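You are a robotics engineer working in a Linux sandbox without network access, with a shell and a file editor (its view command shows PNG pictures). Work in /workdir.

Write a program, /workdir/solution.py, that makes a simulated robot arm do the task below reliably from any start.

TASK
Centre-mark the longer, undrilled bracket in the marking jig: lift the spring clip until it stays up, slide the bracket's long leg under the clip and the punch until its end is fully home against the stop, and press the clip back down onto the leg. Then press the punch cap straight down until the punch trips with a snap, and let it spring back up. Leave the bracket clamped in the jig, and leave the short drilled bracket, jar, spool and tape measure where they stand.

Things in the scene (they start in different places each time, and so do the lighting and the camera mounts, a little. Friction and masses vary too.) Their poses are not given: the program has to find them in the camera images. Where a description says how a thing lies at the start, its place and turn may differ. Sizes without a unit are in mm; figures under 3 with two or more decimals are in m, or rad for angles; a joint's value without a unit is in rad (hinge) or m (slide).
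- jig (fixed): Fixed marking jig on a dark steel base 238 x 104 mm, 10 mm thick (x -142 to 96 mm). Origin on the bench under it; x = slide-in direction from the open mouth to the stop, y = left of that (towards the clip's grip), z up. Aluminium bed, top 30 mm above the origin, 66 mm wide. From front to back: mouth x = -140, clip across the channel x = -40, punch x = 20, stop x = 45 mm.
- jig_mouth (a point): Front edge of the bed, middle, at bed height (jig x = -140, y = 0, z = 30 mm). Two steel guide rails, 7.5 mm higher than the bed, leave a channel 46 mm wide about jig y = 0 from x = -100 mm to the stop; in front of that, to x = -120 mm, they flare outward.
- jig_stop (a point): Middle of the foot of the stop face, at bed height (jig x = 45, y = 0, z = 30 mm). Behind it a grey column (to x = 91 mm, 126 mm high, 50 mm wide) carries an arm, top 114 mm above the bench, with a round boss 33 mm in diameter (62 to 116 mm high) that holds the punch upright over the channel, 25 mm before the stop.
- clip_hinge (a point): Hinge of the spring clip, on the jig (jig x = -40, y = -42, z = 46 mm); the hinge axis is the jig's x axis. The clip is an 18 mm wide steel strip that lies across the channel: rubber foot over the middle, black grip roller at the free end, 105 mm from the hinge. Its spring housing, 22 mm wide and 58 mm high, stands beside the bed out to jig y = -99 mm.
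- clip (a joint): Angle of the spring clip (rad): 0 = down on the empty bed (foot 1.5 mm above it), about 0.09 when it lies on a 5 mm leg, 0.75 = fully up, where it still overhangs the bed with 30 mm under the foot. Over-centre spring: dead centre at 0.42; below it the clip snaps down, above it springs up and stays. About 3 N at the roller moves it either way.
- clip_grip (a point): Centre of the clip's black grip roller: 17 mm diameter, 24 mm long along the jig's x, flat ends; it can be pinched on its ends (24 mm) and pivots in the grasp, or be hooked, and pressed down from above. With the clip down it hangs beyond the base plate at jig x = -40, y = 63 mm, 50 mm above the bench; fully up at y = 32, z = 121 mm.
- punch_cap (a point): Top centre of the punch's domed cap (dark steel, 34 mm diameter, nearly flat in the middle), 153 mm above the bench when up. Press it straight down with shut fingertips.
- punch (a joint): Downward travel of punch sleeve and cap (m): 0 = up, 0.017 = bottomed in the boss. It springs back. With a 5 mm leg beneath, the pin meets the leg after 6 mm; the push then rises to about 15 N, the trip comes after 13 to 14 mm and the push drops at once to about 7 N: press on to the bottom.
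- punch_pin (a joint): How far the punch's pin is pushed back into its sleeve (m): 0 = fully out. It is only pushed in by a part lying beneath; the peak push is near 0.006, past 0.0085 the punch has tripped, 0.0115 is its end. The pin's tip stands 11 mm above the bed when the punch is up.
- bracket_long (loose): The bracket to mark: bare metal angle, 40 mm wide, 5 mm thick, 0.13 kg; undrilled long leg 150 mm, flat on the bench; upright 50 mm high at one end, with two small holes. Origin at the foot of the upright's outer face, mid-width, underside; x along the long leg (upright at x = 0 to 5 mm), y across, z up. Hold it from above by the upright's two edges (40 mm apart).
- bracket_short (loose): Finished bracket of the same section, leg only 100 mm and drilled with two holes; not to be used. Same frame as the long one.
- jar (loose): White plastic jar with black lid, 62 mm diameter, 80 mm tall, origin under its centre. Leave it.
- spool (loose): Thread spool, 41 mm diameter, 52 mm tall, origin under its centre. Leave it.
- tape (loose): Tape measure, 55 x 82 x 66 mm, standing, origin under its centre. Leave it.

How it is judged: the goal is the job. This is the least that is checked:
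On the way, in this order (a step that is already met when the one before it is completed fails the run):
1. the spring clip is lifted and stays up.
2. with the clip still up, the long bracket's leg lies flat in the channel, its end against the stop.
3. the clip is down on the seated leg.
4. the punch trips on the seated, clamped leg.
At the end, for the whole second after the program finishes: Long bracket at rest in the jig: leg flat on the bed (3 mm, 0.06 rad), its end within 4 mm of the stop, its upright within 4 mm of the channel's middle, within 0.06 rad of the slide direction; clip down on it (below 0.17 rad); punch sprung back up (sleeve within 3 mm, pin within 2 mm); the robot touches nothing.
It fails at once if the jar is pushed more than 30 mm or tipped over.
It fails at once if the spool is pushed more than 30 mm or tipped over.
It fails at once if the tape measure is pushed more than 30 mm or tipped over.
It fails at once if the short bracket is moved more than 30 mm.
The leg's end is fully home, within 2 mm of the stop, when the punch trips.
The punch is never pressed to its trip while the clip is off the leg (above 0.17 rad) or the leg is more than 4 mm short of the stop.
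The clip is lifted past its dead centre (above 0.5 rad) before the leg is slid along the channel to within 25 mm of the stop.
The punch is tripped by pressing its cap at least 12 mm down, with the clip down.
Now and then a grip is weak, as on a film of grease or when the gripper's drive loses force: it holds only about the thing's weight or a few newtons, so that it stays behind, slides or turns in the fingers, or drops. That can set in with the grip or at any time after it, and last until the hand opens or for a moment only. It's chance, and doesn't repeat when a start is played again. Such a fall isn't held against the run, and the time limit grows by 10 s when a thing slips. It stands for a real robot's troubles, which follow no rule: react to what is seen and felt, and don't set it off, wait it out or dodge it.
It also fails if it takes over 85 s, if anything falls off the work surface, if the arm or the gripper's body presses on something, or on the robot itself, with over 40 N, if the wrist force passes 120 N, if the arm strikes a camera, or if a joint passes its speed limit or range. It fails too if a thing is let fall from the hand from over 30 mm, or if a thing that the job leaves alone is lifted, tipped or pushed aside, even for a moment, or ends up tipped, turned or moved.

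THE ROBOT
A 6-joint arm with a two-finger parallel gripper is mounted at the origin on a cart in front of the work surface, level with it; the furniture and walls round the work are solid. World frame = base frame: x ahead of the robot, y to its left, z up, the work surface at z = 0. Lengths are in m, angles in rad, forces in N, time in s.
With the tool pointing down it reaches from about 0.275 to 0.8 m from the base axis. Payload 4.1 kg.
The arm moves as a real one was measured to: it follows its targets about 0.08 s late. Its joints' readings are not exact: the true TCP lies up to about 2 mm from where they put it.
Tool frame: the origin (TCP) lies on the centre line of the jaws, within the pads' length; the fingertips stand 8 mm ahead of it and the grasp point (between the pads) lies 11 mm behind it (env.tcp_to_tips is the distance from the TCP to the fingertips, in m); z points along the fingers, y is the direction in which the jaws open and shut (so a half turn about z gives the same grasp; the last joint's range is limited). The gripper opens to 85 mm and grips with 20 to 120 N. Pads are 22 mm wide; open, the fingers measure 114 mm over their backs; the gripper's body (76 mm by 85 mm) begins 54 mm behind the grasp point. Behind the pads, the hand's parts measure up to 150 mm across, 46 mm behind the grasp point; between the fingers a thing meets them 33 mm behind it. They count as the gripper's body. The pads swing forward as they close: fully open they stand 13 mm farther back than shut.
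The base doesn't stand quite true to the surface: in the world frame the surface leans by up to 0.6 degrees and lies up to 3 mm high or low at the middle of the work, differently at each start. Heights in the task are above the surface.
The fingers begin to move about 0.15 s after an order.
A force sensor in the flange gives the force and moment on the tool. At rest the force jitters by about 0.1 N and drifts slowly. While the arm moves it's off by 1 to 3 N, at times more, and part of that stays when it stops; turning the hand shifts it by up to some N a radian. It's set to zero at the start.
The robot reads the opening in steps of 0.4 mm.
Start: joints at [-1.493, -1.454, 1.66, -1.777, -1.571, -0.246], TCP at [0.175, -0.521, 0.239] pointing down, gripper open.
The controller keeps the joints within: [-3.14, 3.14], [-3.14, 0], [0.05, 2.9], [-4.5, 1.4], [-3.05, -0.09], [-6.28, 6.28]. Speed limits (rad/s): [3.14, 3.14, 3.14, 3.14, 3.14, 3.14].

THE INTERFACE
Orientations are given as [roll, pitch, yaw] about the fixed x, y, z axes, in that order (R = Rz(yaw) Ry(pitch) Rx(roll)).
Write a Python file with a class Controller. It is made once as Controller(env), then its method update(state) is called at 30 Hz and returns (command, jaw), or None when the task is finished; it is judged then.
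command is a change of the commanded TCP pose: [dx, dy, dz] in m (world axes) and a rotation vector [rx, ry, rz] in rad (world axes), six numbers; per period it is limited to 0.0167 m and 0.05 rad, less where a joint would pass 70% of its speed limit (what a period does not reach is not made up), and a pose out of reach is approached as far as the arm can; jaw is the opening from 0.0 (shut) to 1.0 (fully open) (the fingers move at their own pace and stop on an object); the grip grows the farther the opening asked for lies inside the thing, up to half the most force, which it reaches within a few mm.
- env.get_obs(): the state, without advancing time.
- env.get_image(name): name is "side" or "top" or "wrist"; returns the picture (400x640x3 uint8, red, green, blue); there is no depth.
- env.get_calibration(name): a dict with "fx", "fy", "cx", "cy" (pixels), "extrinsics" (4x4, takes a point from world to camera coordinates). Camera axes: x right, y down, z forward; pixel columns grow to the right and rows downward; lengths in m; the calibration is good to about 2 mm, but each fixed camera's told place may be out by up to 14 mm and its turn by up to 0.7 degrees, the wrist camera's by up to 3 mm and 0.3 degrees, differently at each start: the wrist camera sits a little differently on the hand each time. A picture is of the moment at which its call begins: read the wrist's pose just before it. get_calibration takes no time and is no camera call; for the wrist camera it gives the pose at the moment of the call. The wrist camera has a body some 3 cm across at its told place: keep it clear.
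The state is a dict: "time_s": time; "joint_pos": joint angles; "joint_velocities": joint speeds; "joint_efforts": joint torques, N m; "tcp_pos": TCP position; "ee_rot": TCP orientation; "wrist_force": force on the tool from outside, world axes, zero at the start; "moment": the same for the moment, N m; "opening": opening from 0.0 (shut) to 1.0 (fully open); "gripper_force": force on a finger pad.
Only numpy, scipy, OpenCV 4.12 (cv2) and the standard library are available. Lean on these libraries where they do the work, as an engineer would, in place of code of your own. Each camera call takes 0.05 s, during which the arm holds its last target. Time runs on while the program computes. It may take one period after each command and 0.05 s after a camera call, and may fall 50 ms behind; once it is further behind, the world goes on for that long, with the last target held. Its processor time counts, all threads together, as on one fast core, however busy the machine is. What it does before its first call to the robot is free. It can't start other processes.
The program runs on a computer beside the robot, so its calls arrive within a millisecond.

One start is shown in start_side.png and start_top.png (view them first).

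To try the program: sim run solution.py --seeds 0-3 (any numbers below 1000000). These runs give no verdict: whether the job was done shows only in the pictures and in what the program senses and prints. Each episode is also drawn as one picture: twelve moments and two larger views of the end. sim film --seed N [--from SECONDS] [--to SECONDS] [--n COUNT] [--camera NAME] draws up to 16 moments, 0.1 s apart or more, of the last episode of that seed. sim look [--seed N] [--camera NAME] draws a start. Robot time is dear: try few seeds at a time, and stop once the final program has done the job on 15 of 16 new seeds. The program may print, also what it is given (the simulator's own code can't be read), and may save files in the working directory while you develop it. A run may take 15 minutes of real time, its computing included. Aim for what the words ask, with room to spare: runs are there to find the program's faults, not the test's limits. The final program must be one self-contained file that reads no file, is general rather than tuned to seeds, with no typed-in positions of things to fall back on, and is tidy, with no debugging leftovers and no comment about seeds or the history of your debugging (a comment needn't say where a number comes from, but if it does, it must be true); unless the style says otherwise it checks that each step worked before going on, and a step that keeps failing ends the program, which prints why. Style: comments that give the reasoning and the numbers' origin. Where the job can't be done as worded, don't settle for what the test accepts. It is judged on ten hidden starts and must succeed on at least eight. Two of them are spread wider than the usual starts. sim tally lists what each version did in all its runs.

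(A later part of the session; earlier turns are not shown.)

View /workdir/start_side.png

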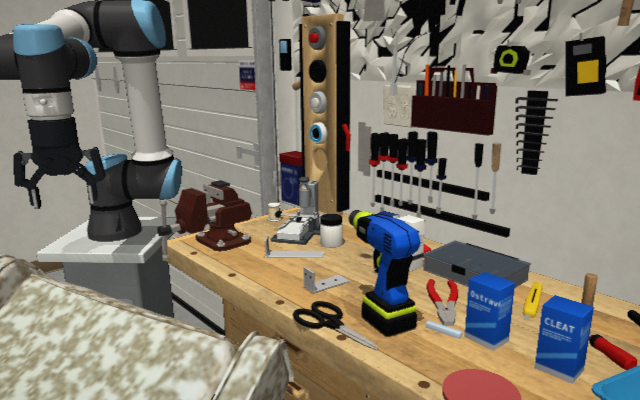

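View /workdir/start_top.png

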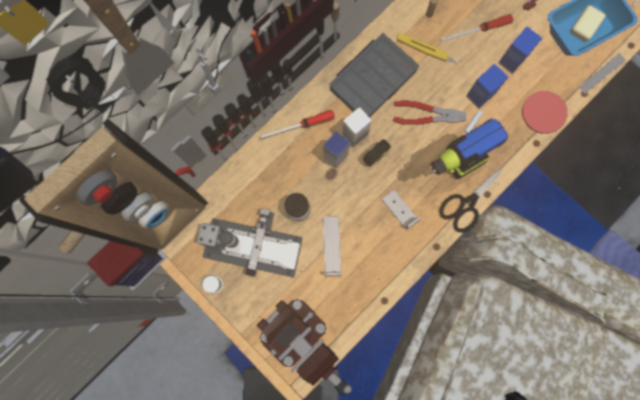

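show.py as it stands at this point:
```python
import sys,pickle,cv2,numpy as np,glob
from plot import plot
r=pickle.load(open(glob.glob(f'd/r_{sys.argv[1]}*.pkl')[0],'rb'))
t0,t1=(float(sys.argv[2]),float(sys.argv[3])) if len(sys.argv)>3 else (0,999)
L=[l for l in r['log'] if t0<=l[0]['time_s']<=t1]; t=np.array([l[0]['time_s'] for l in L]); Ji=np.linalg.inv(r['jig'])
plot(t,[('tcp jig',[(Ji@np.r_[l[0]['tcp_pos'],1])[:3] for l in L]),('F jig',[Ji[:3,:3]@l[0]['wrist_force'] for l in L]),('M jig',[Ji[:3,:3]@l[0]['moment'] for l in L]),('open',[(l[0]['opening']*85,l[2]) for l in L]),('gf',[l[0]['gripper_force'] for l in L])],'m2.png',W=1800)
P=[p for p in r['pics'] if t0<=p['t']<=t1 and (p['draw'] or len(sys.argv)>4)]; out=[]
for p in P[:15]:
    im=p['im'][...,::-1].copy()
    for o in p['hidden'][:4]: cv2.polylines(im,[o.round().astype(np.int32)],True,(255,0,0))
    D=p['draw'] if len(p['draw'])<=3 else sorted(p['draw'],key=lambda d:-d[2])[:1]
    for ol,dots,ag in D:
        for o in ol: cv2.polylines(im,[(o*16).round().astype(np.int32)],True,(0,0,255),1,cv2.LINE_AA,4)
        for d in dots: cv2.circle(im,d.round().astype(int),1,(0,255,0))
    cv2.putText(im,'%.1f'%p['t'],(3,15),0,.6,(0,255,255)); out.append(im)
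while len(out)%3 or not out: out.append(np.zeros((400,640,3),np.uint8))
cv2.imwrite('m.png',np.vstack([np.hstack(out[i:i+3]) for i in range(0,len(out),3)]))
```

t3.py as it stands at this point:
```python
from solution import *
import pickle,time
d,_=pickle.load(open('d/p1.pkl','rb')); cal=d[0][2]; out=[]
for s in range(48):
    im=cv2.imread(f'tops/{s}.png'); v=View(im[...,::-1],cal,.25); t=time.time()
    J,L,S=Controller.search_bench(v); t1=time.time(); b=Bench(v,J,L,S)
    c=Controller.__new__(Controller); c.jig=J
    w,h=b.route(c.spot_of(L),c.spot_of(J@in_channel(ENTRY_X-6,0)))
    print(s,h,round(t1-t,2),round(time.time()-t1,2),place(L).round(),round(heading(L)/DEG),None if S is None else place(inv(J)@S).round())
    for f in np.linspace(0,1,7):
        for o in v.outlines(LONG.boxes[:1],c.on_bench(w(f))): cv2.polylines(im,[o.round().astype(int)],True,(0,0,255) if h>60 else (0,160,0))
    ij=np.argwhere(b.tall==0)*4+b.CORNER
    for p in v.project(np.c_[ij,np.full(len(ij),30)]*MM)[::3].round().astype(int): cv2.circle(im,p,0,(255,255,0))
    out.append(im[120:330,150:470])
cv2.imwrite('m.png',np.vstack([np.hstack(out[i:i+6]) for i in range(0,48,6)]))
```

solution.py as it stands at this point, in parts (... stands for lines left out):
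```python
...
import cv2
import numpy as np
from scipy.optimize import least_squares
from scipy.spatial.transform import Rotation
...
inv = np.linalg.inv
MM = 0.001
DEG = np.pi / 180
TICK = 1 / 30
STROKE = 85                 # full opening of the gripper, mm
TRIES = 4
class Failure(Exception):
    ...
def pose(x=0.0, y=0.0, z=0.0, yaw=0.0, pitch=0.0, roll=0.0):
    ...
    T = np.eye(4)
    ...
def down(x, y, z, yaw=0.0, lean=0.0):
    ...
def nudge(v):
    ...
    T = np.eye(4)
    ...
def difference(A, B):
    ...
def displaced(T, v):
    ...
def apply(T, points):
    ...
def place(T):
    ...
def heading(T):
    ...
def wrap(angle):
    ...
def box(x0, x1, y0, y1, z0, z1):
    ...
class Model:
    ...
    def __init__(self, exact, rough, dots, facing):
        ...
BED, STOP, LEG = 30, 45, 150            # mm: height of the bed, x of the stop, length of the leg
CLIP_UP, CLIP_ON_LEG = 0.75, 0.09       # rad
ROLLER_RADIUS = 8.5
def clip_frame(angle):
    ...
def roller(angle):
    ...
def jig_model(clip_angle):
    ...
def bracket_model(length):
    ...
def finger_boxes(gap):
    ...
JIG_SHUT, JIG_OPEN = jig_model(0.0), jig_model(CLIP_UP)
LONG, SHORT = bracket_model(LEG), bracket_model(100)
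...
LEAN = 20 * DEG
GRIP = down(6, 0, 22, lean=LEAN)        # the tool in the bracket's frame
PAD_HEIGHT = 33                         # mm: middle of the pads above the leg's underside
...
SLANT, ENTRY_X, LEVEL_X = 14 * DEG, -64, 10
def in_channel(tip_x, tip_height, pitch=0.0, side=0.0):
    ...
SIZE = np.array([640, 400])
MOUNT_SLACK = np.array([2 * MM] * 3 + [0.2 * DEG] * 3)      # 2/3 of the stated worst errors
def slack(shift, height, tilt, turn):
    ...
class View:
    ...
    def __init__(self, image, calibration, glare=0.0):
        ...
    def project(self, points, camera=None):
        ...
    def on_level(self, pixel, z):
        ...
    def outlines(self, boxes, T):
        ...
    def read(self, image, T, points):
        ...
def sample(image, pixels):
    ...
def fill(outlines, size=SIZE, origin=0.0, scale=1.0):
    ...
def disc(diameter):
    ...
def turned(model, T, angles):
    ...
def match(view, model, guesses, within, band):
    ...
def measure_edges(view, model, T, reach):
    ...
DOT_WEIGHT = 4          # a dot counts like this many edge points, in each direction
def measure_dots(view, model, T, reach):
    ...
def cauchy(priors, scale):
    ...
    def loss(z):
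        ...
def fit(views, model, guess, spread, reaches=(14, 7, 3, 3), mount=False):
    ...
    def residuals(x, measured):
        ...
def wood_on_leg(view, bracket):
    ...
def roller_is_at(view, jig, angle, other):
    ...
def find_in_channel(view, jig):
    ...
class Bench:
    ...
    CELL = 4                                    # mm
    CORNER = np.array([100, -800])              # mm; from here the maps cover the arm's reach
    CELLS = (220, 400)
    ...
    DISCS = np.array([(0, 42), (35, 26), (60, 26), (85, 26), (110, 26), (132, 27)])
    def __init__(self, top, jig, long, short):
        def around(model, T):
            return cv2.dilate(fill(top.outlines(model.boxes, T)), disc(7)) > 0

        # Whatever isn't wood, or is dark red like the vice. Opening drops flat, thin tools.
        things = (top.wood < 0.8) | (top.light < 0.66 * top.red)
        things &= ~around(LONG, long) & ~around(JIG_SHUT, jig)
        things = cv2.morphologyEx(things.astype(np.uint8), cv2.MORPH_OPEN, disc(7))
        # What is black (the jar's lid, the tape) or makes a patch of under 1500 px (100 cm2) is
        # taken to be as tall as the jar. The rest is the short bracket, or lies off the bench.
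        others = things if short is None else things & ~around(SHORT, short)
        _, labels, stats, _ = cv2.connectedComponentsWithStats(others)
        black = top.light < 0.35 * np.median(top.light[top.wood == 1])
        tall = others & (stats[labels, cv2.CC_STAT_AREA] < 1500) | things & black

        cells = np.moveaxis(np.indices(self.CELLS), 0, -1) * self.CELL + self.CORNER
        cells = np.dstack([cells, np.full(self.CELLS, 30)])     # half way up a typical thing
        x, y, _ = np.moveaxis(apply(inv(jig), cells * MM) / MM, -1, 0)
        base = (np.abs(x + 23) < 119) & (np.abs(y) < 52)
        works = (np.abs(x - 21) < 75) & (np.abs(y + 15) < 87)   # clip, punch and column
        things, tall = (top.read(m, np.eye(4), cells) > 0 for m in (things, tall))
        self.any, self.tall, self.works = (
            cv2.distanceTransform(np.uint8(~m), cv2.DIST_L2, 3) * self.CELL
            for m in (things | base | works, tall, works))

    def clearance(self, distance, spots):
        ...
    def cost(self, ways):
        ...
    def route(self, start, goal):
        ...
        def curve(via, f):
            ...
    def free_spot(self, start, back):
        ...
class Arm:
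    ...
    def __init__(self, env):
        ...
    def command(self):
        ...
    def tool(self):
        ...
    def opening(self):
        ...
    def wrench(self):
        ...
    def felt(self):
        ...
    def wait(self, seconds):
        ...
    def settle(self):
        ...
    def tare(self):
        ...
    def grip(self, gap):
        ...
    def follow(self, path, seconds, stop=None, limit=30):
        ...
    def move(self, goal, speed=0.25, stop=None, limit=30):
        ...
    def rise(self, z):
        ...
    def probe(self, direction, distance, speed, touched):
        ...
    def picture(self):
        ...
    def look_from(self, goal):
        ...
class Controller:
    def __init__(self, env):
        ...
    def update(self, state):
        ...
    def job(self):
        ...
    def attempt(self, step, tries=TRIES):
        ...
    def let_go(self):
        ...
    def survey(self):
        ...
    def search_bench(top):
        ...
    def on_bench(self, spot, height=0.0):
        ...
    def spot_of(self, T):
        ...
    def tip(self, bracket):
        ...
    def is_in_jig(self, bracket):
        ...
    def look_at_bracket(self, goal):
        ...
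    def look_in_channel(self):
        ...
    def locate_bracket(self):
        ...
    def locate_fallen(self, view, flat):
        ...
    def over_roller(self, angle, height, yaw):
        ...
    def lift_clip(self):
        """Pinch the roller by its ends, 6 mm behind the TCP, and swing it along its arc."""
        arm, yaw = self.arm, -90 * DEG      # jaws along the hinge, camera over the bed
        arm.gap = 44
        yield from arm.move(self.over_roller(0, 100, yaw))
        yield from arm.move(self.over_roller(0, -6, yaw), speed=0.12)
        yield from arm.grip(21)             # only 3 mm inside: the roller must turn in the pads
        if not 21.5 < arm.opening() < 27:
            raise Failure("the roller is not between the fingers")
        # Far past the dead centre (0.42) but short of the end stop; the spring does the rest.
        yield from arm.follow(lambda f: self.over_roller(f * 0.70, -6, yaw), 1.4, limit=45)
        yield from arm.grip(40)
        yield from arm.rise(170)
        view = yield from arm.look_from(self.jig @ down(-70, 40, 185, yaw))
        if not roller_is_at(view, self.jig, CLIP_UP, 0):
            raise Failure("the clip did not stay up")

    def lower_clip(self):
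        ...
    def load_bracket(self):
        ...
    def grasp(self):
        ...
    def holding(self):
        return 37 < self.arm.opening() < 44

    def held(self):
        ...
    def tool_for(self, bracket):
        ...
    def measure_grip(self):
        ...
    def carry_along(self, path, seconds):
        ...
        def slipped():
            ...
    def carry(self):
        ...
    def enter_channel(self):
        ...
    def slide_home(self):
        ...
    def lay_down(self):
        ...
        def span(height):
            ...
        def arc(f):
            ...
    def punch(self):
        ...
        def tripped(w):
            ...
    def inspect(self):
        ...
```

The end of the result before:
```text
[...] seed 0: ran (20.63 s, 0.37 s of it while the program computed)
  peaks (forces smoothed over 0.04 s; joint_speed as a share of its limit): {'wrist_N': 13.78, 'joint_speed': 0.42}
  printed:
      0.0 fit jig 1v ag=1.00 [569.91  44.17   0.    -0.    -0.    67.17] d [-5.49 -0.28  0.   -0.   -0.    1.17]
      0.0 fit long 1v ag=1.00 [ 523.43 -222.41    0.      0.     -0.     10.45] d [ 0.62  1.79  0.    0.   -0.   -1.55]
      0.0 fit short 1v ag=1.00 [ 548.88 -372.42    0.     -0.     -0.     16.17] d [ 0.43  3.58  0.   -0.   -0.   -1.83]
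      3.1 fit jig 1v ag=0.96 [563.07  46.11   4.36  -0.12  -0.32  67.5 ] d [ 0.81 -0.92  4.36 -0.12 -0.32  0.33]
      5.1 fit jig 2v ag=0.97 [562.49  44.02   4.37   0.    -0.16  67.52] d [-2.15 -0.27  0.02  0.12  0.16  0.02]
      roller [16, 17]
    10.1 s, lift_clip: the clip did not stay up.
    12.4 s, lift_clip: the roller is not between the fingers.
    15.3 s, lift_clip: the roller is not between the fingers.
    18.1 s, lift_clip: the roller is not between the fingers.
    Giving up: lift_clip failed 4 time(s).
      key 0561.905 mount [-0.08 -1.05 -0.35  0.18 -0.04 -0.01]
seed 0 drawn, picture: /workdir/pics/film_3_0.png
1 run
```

```bash
cd /workdir; python3 show.py 0561
```

View /workdir/m.png

View /workdir/m2.png

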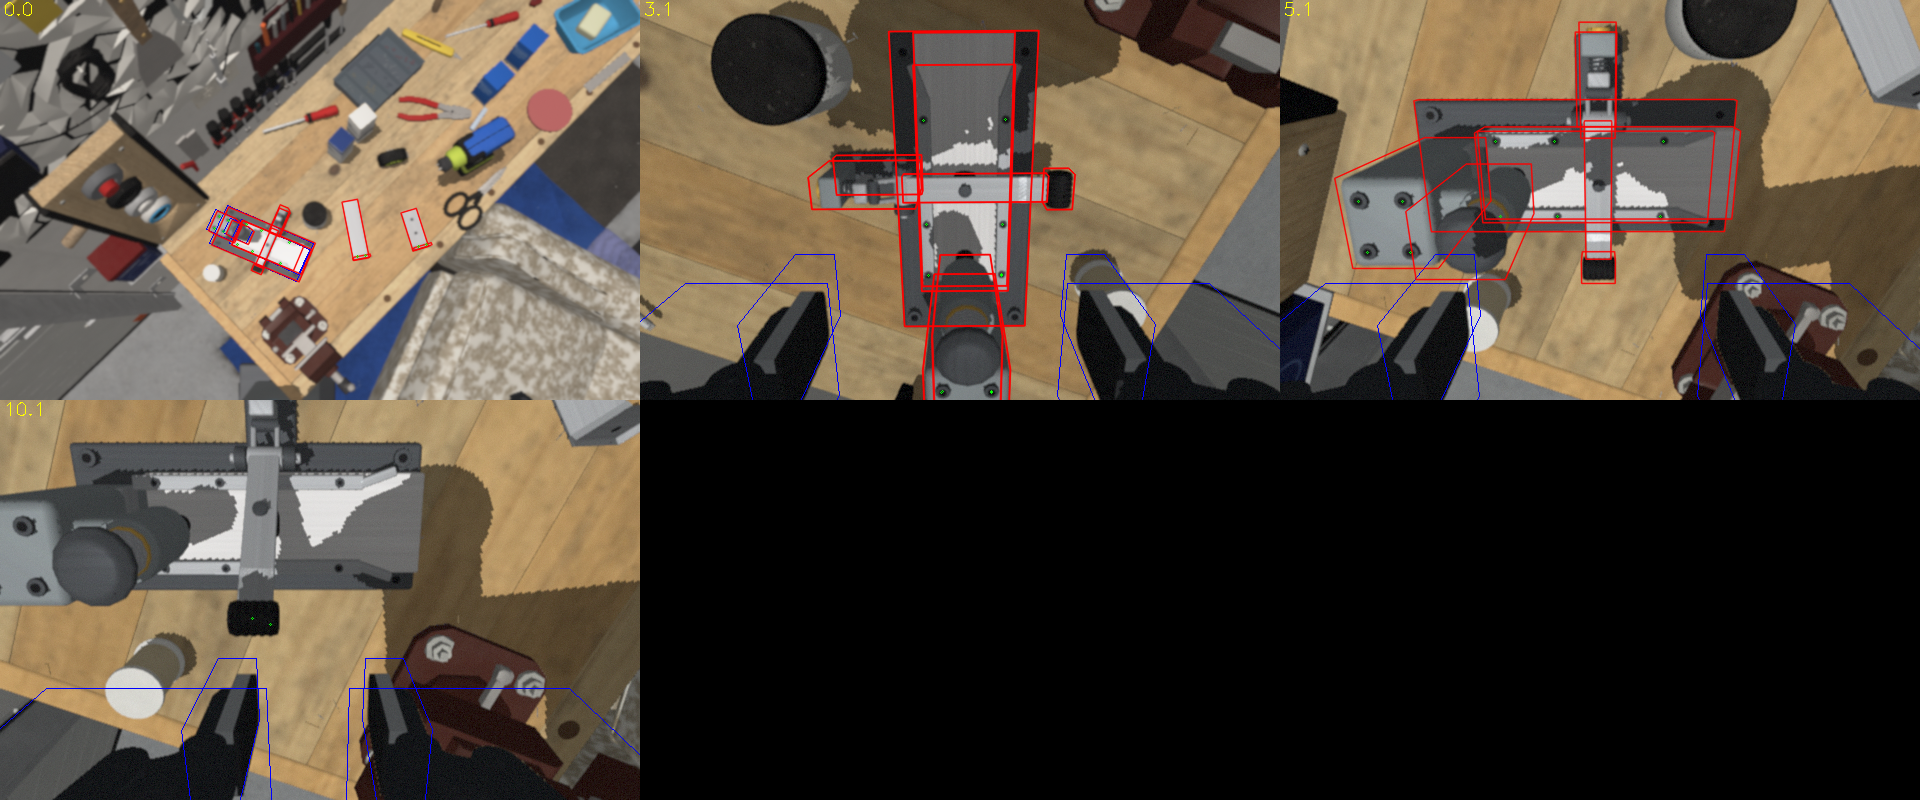

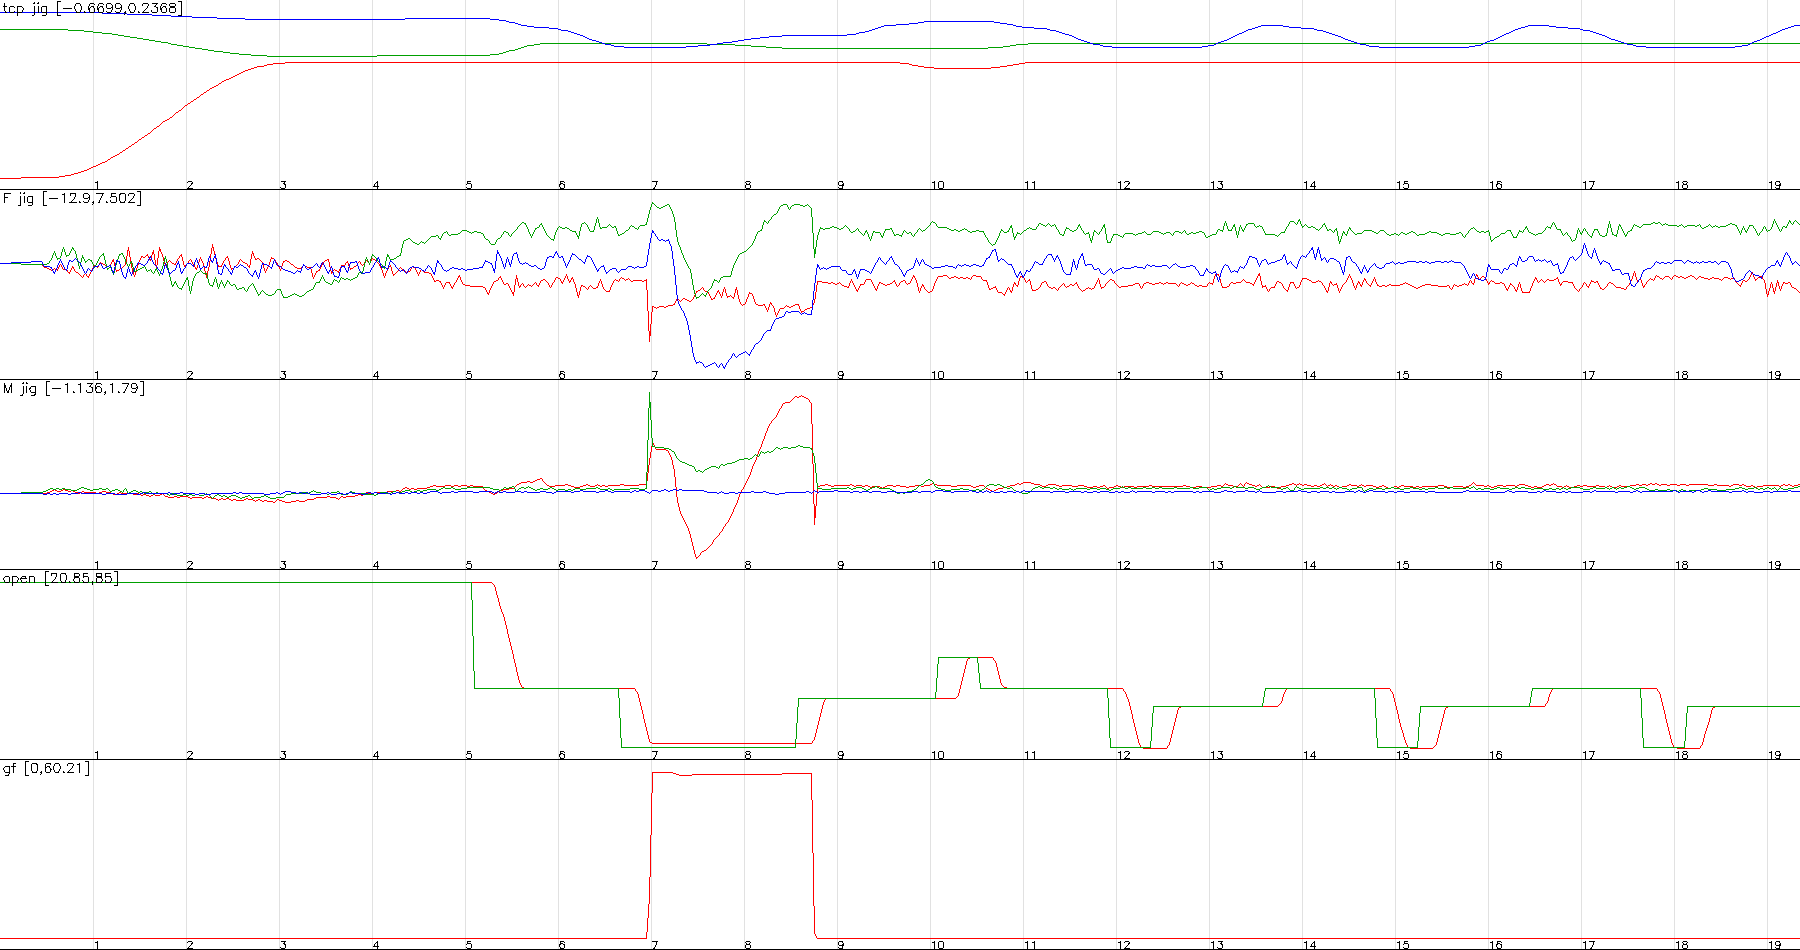

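```bash
cd /workdir; python3 - <<'E'
s=open('solution.py').read()
s=s.replace('''        view = yield from arm.look_from(self.jig @ down(-70, 40, 185, yaw))
''','''        # From over the mouth the roller's two places lie well apart in the picture.
        view = yield from arm.look_from(self.jig @ down(-135, 20, 175, yaw))
''')
s=s.replace('''        yield from arm.grip(21)             # only 3 mm inside: the roller must turn in the pads
        if not 21.5 < arm.opening() < 27:''','''        yield from arm.grip(18)
        if not 20 < arm.opening() < 27:''')
s=s.replace("return 37 < self.arm.opening() < 44","return 35 < self.arm.opening() < 44")
s=s.replace('''        black = top.light < 0.35 * np.median(top.light[top.wood == 1])
        tall = others & (stats[labels, cv2.CC_STAT_AREA] < 1500) | things & black
''','''        black = things & (top.light < 0.25 * np.median(top.light[top.wood == 1]))
        tall = others & (stats[labels, cv2.CC_STAT_AREA] < 1500)
        tall |= cv2.morphologyEx(black, cv2.MORPH_OPEN, disc(7))
''')
open('solution.py','w').write(s)
E
python3 t3.py | awk '$2>60'; cp m.png m3.png; cat solution.py dbg.py > dev.py; sim run dev.py --seeds 0;python3 show.py 0561 9 99
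```

View /workdir/m3.png

View /workdir/m.png

View /workdir/m2.png

```text
2 94 0.47 0.03 [ 613. -295.   -0.] 1 [-301.   27.    0.]
11 94 0.51 0.02 [ 551. -346.    0.] 18 [-282.   12.    0.]
14 94 0.5 0.02 [ 632. -277.    0.] 22 [-341.  199.    0.]
30 94 0.5 0.02 [ 545. -371.    0.] 29 [-233.   69.    0.]
37 94 0.45 0.02 [ 499. -339.   -0.] 0 [-263.  106.    0.]
43 94 0.46 0.03 [ 503. -316.    0.] 5 [-261.   62.    0.]
seed 0: ran (30.76 s, 0.39 s of it while the program computed)
  peaks (forces smoothed over 0.04 s; joint_speed as a share of its limit): {'wrist_N': 29.71, 'joint_speed': 0.49}
  printed:
      0.0 fit jig 1v ag=1.00 [569.91  44.17   0.    -0.    -0.    67.17] d [-5.49 -0.28  0.   -0.   -0.    1.17]
      0.0 fit long 1v ag=1.00 [ 523.43 -222.41    0.      0.     -0.     10.45] d [ 0.62  1.79  0.    0.   -0.   -1.55]
      0.0 fit short 1v ag=1.00 [ 548.88 -372.42    0.     -0.     -0.     16.17] d [ 0.43  3.58  0.   -0.   -0.   -1.83]
      3.1 fit jig 1v ag=0.96 [563.07  46.11   4.38  -0.14  -0.32  67.51] d [ 0.81 -0.92  4.38 -0.14 -0.32  0.34]
      5.1 fit jig 2v ag=0.97 [562.49  44.02   4.36  -0.01  -0.16  67.52] d [-2.15 -0.27 -0.    0.13  0.16  0.02]
      roller [27, 137]
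      11.5 fit long 1v ag=1.00 [ 516.99 -223.75    3.87    0.14   -0.15   10.59] d [-0.74  0.15  0.22  0.02 -0.06  0.14]
      11.5 fit long 1v ag=0.90 [ 653.33 -198.26    3.63   -0.13    0.29 -169.41] d [-1.34 -0.48 -0.27 -0.    0.19  0.14]
      11.5 fit long 1v ag=1.00 [ 516.98 -223.76    3.87    0.14   -0.15   10.59] d [ 1.28  9.    0.22  0.02 -0.06 -7.86]
      13.8 fit long 1v ag=1.00 [ 517.2  -224.73    3.88    0.12   -0.3    10.79] d [-0.11 -0.85 -0.2   0.01 -0.11  0.21]
      route h 60 clear tall 26.0 any [ 39.  30.  28.  28.  26.  26.  13.   1. -16. -27. -27. -27.]
      15.0 fit long 1v ag=1.00 [ 516.84 -224.78   63.45    0.07    0.05   10.76] d [-0.1   0.01 -0.06 -0.05  0.14 -0.03]
      17.0 fit long 1v ag=1.00 [ 478.01 -159.57   63.56    0.15   -0.15   67.52] d [ 0.    0.08 -0.13  0.15  0.01  0.04]
      17.0 fit jig 1v ag=1.00 [563.2   43.47   4.34  -0.01  -0.16  67.53] d [-0.23 -0.87 -0.02 -0.   -0.    0.  ]
      19.4 probe [-198.12    0.76   85.77] tip [-64.    -0.03  29.27] [-0.56 -0.27  3.37  0.31 -0.09  0.02]
      24.5 probe [-99.29   0.79  53.78] tip [44.5   0.   31.28] [-3.48 -7.29  1.46 -1.49  0.79  0.16]
      24.8 probe [-99.6    0.64  52.73] tip [44.16 -0.21 30.07] [-6.79 -4.14 12.67  0.27  1.17  0.54]
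      26.4 fit long 1v ag=0.10 [523.16 -54.2   34.05  -0.01  -0.16  67.52] d [-0.48 -0.34  0.    0.   -0.   -0.  ]
      channel [-105.48   -0.34   30.      0.     -0.     -0.  ]
    29.4 s, lower_clip: the hand ran into something.
    Giving up: the hand ran into something.
      key 0561.905 mount [-0.09 -1.03 -0.34  0.18 -0.04 -0.01]
seed 0 drawn, picture: /workdir/pics/film_4_0.png
1 run
```

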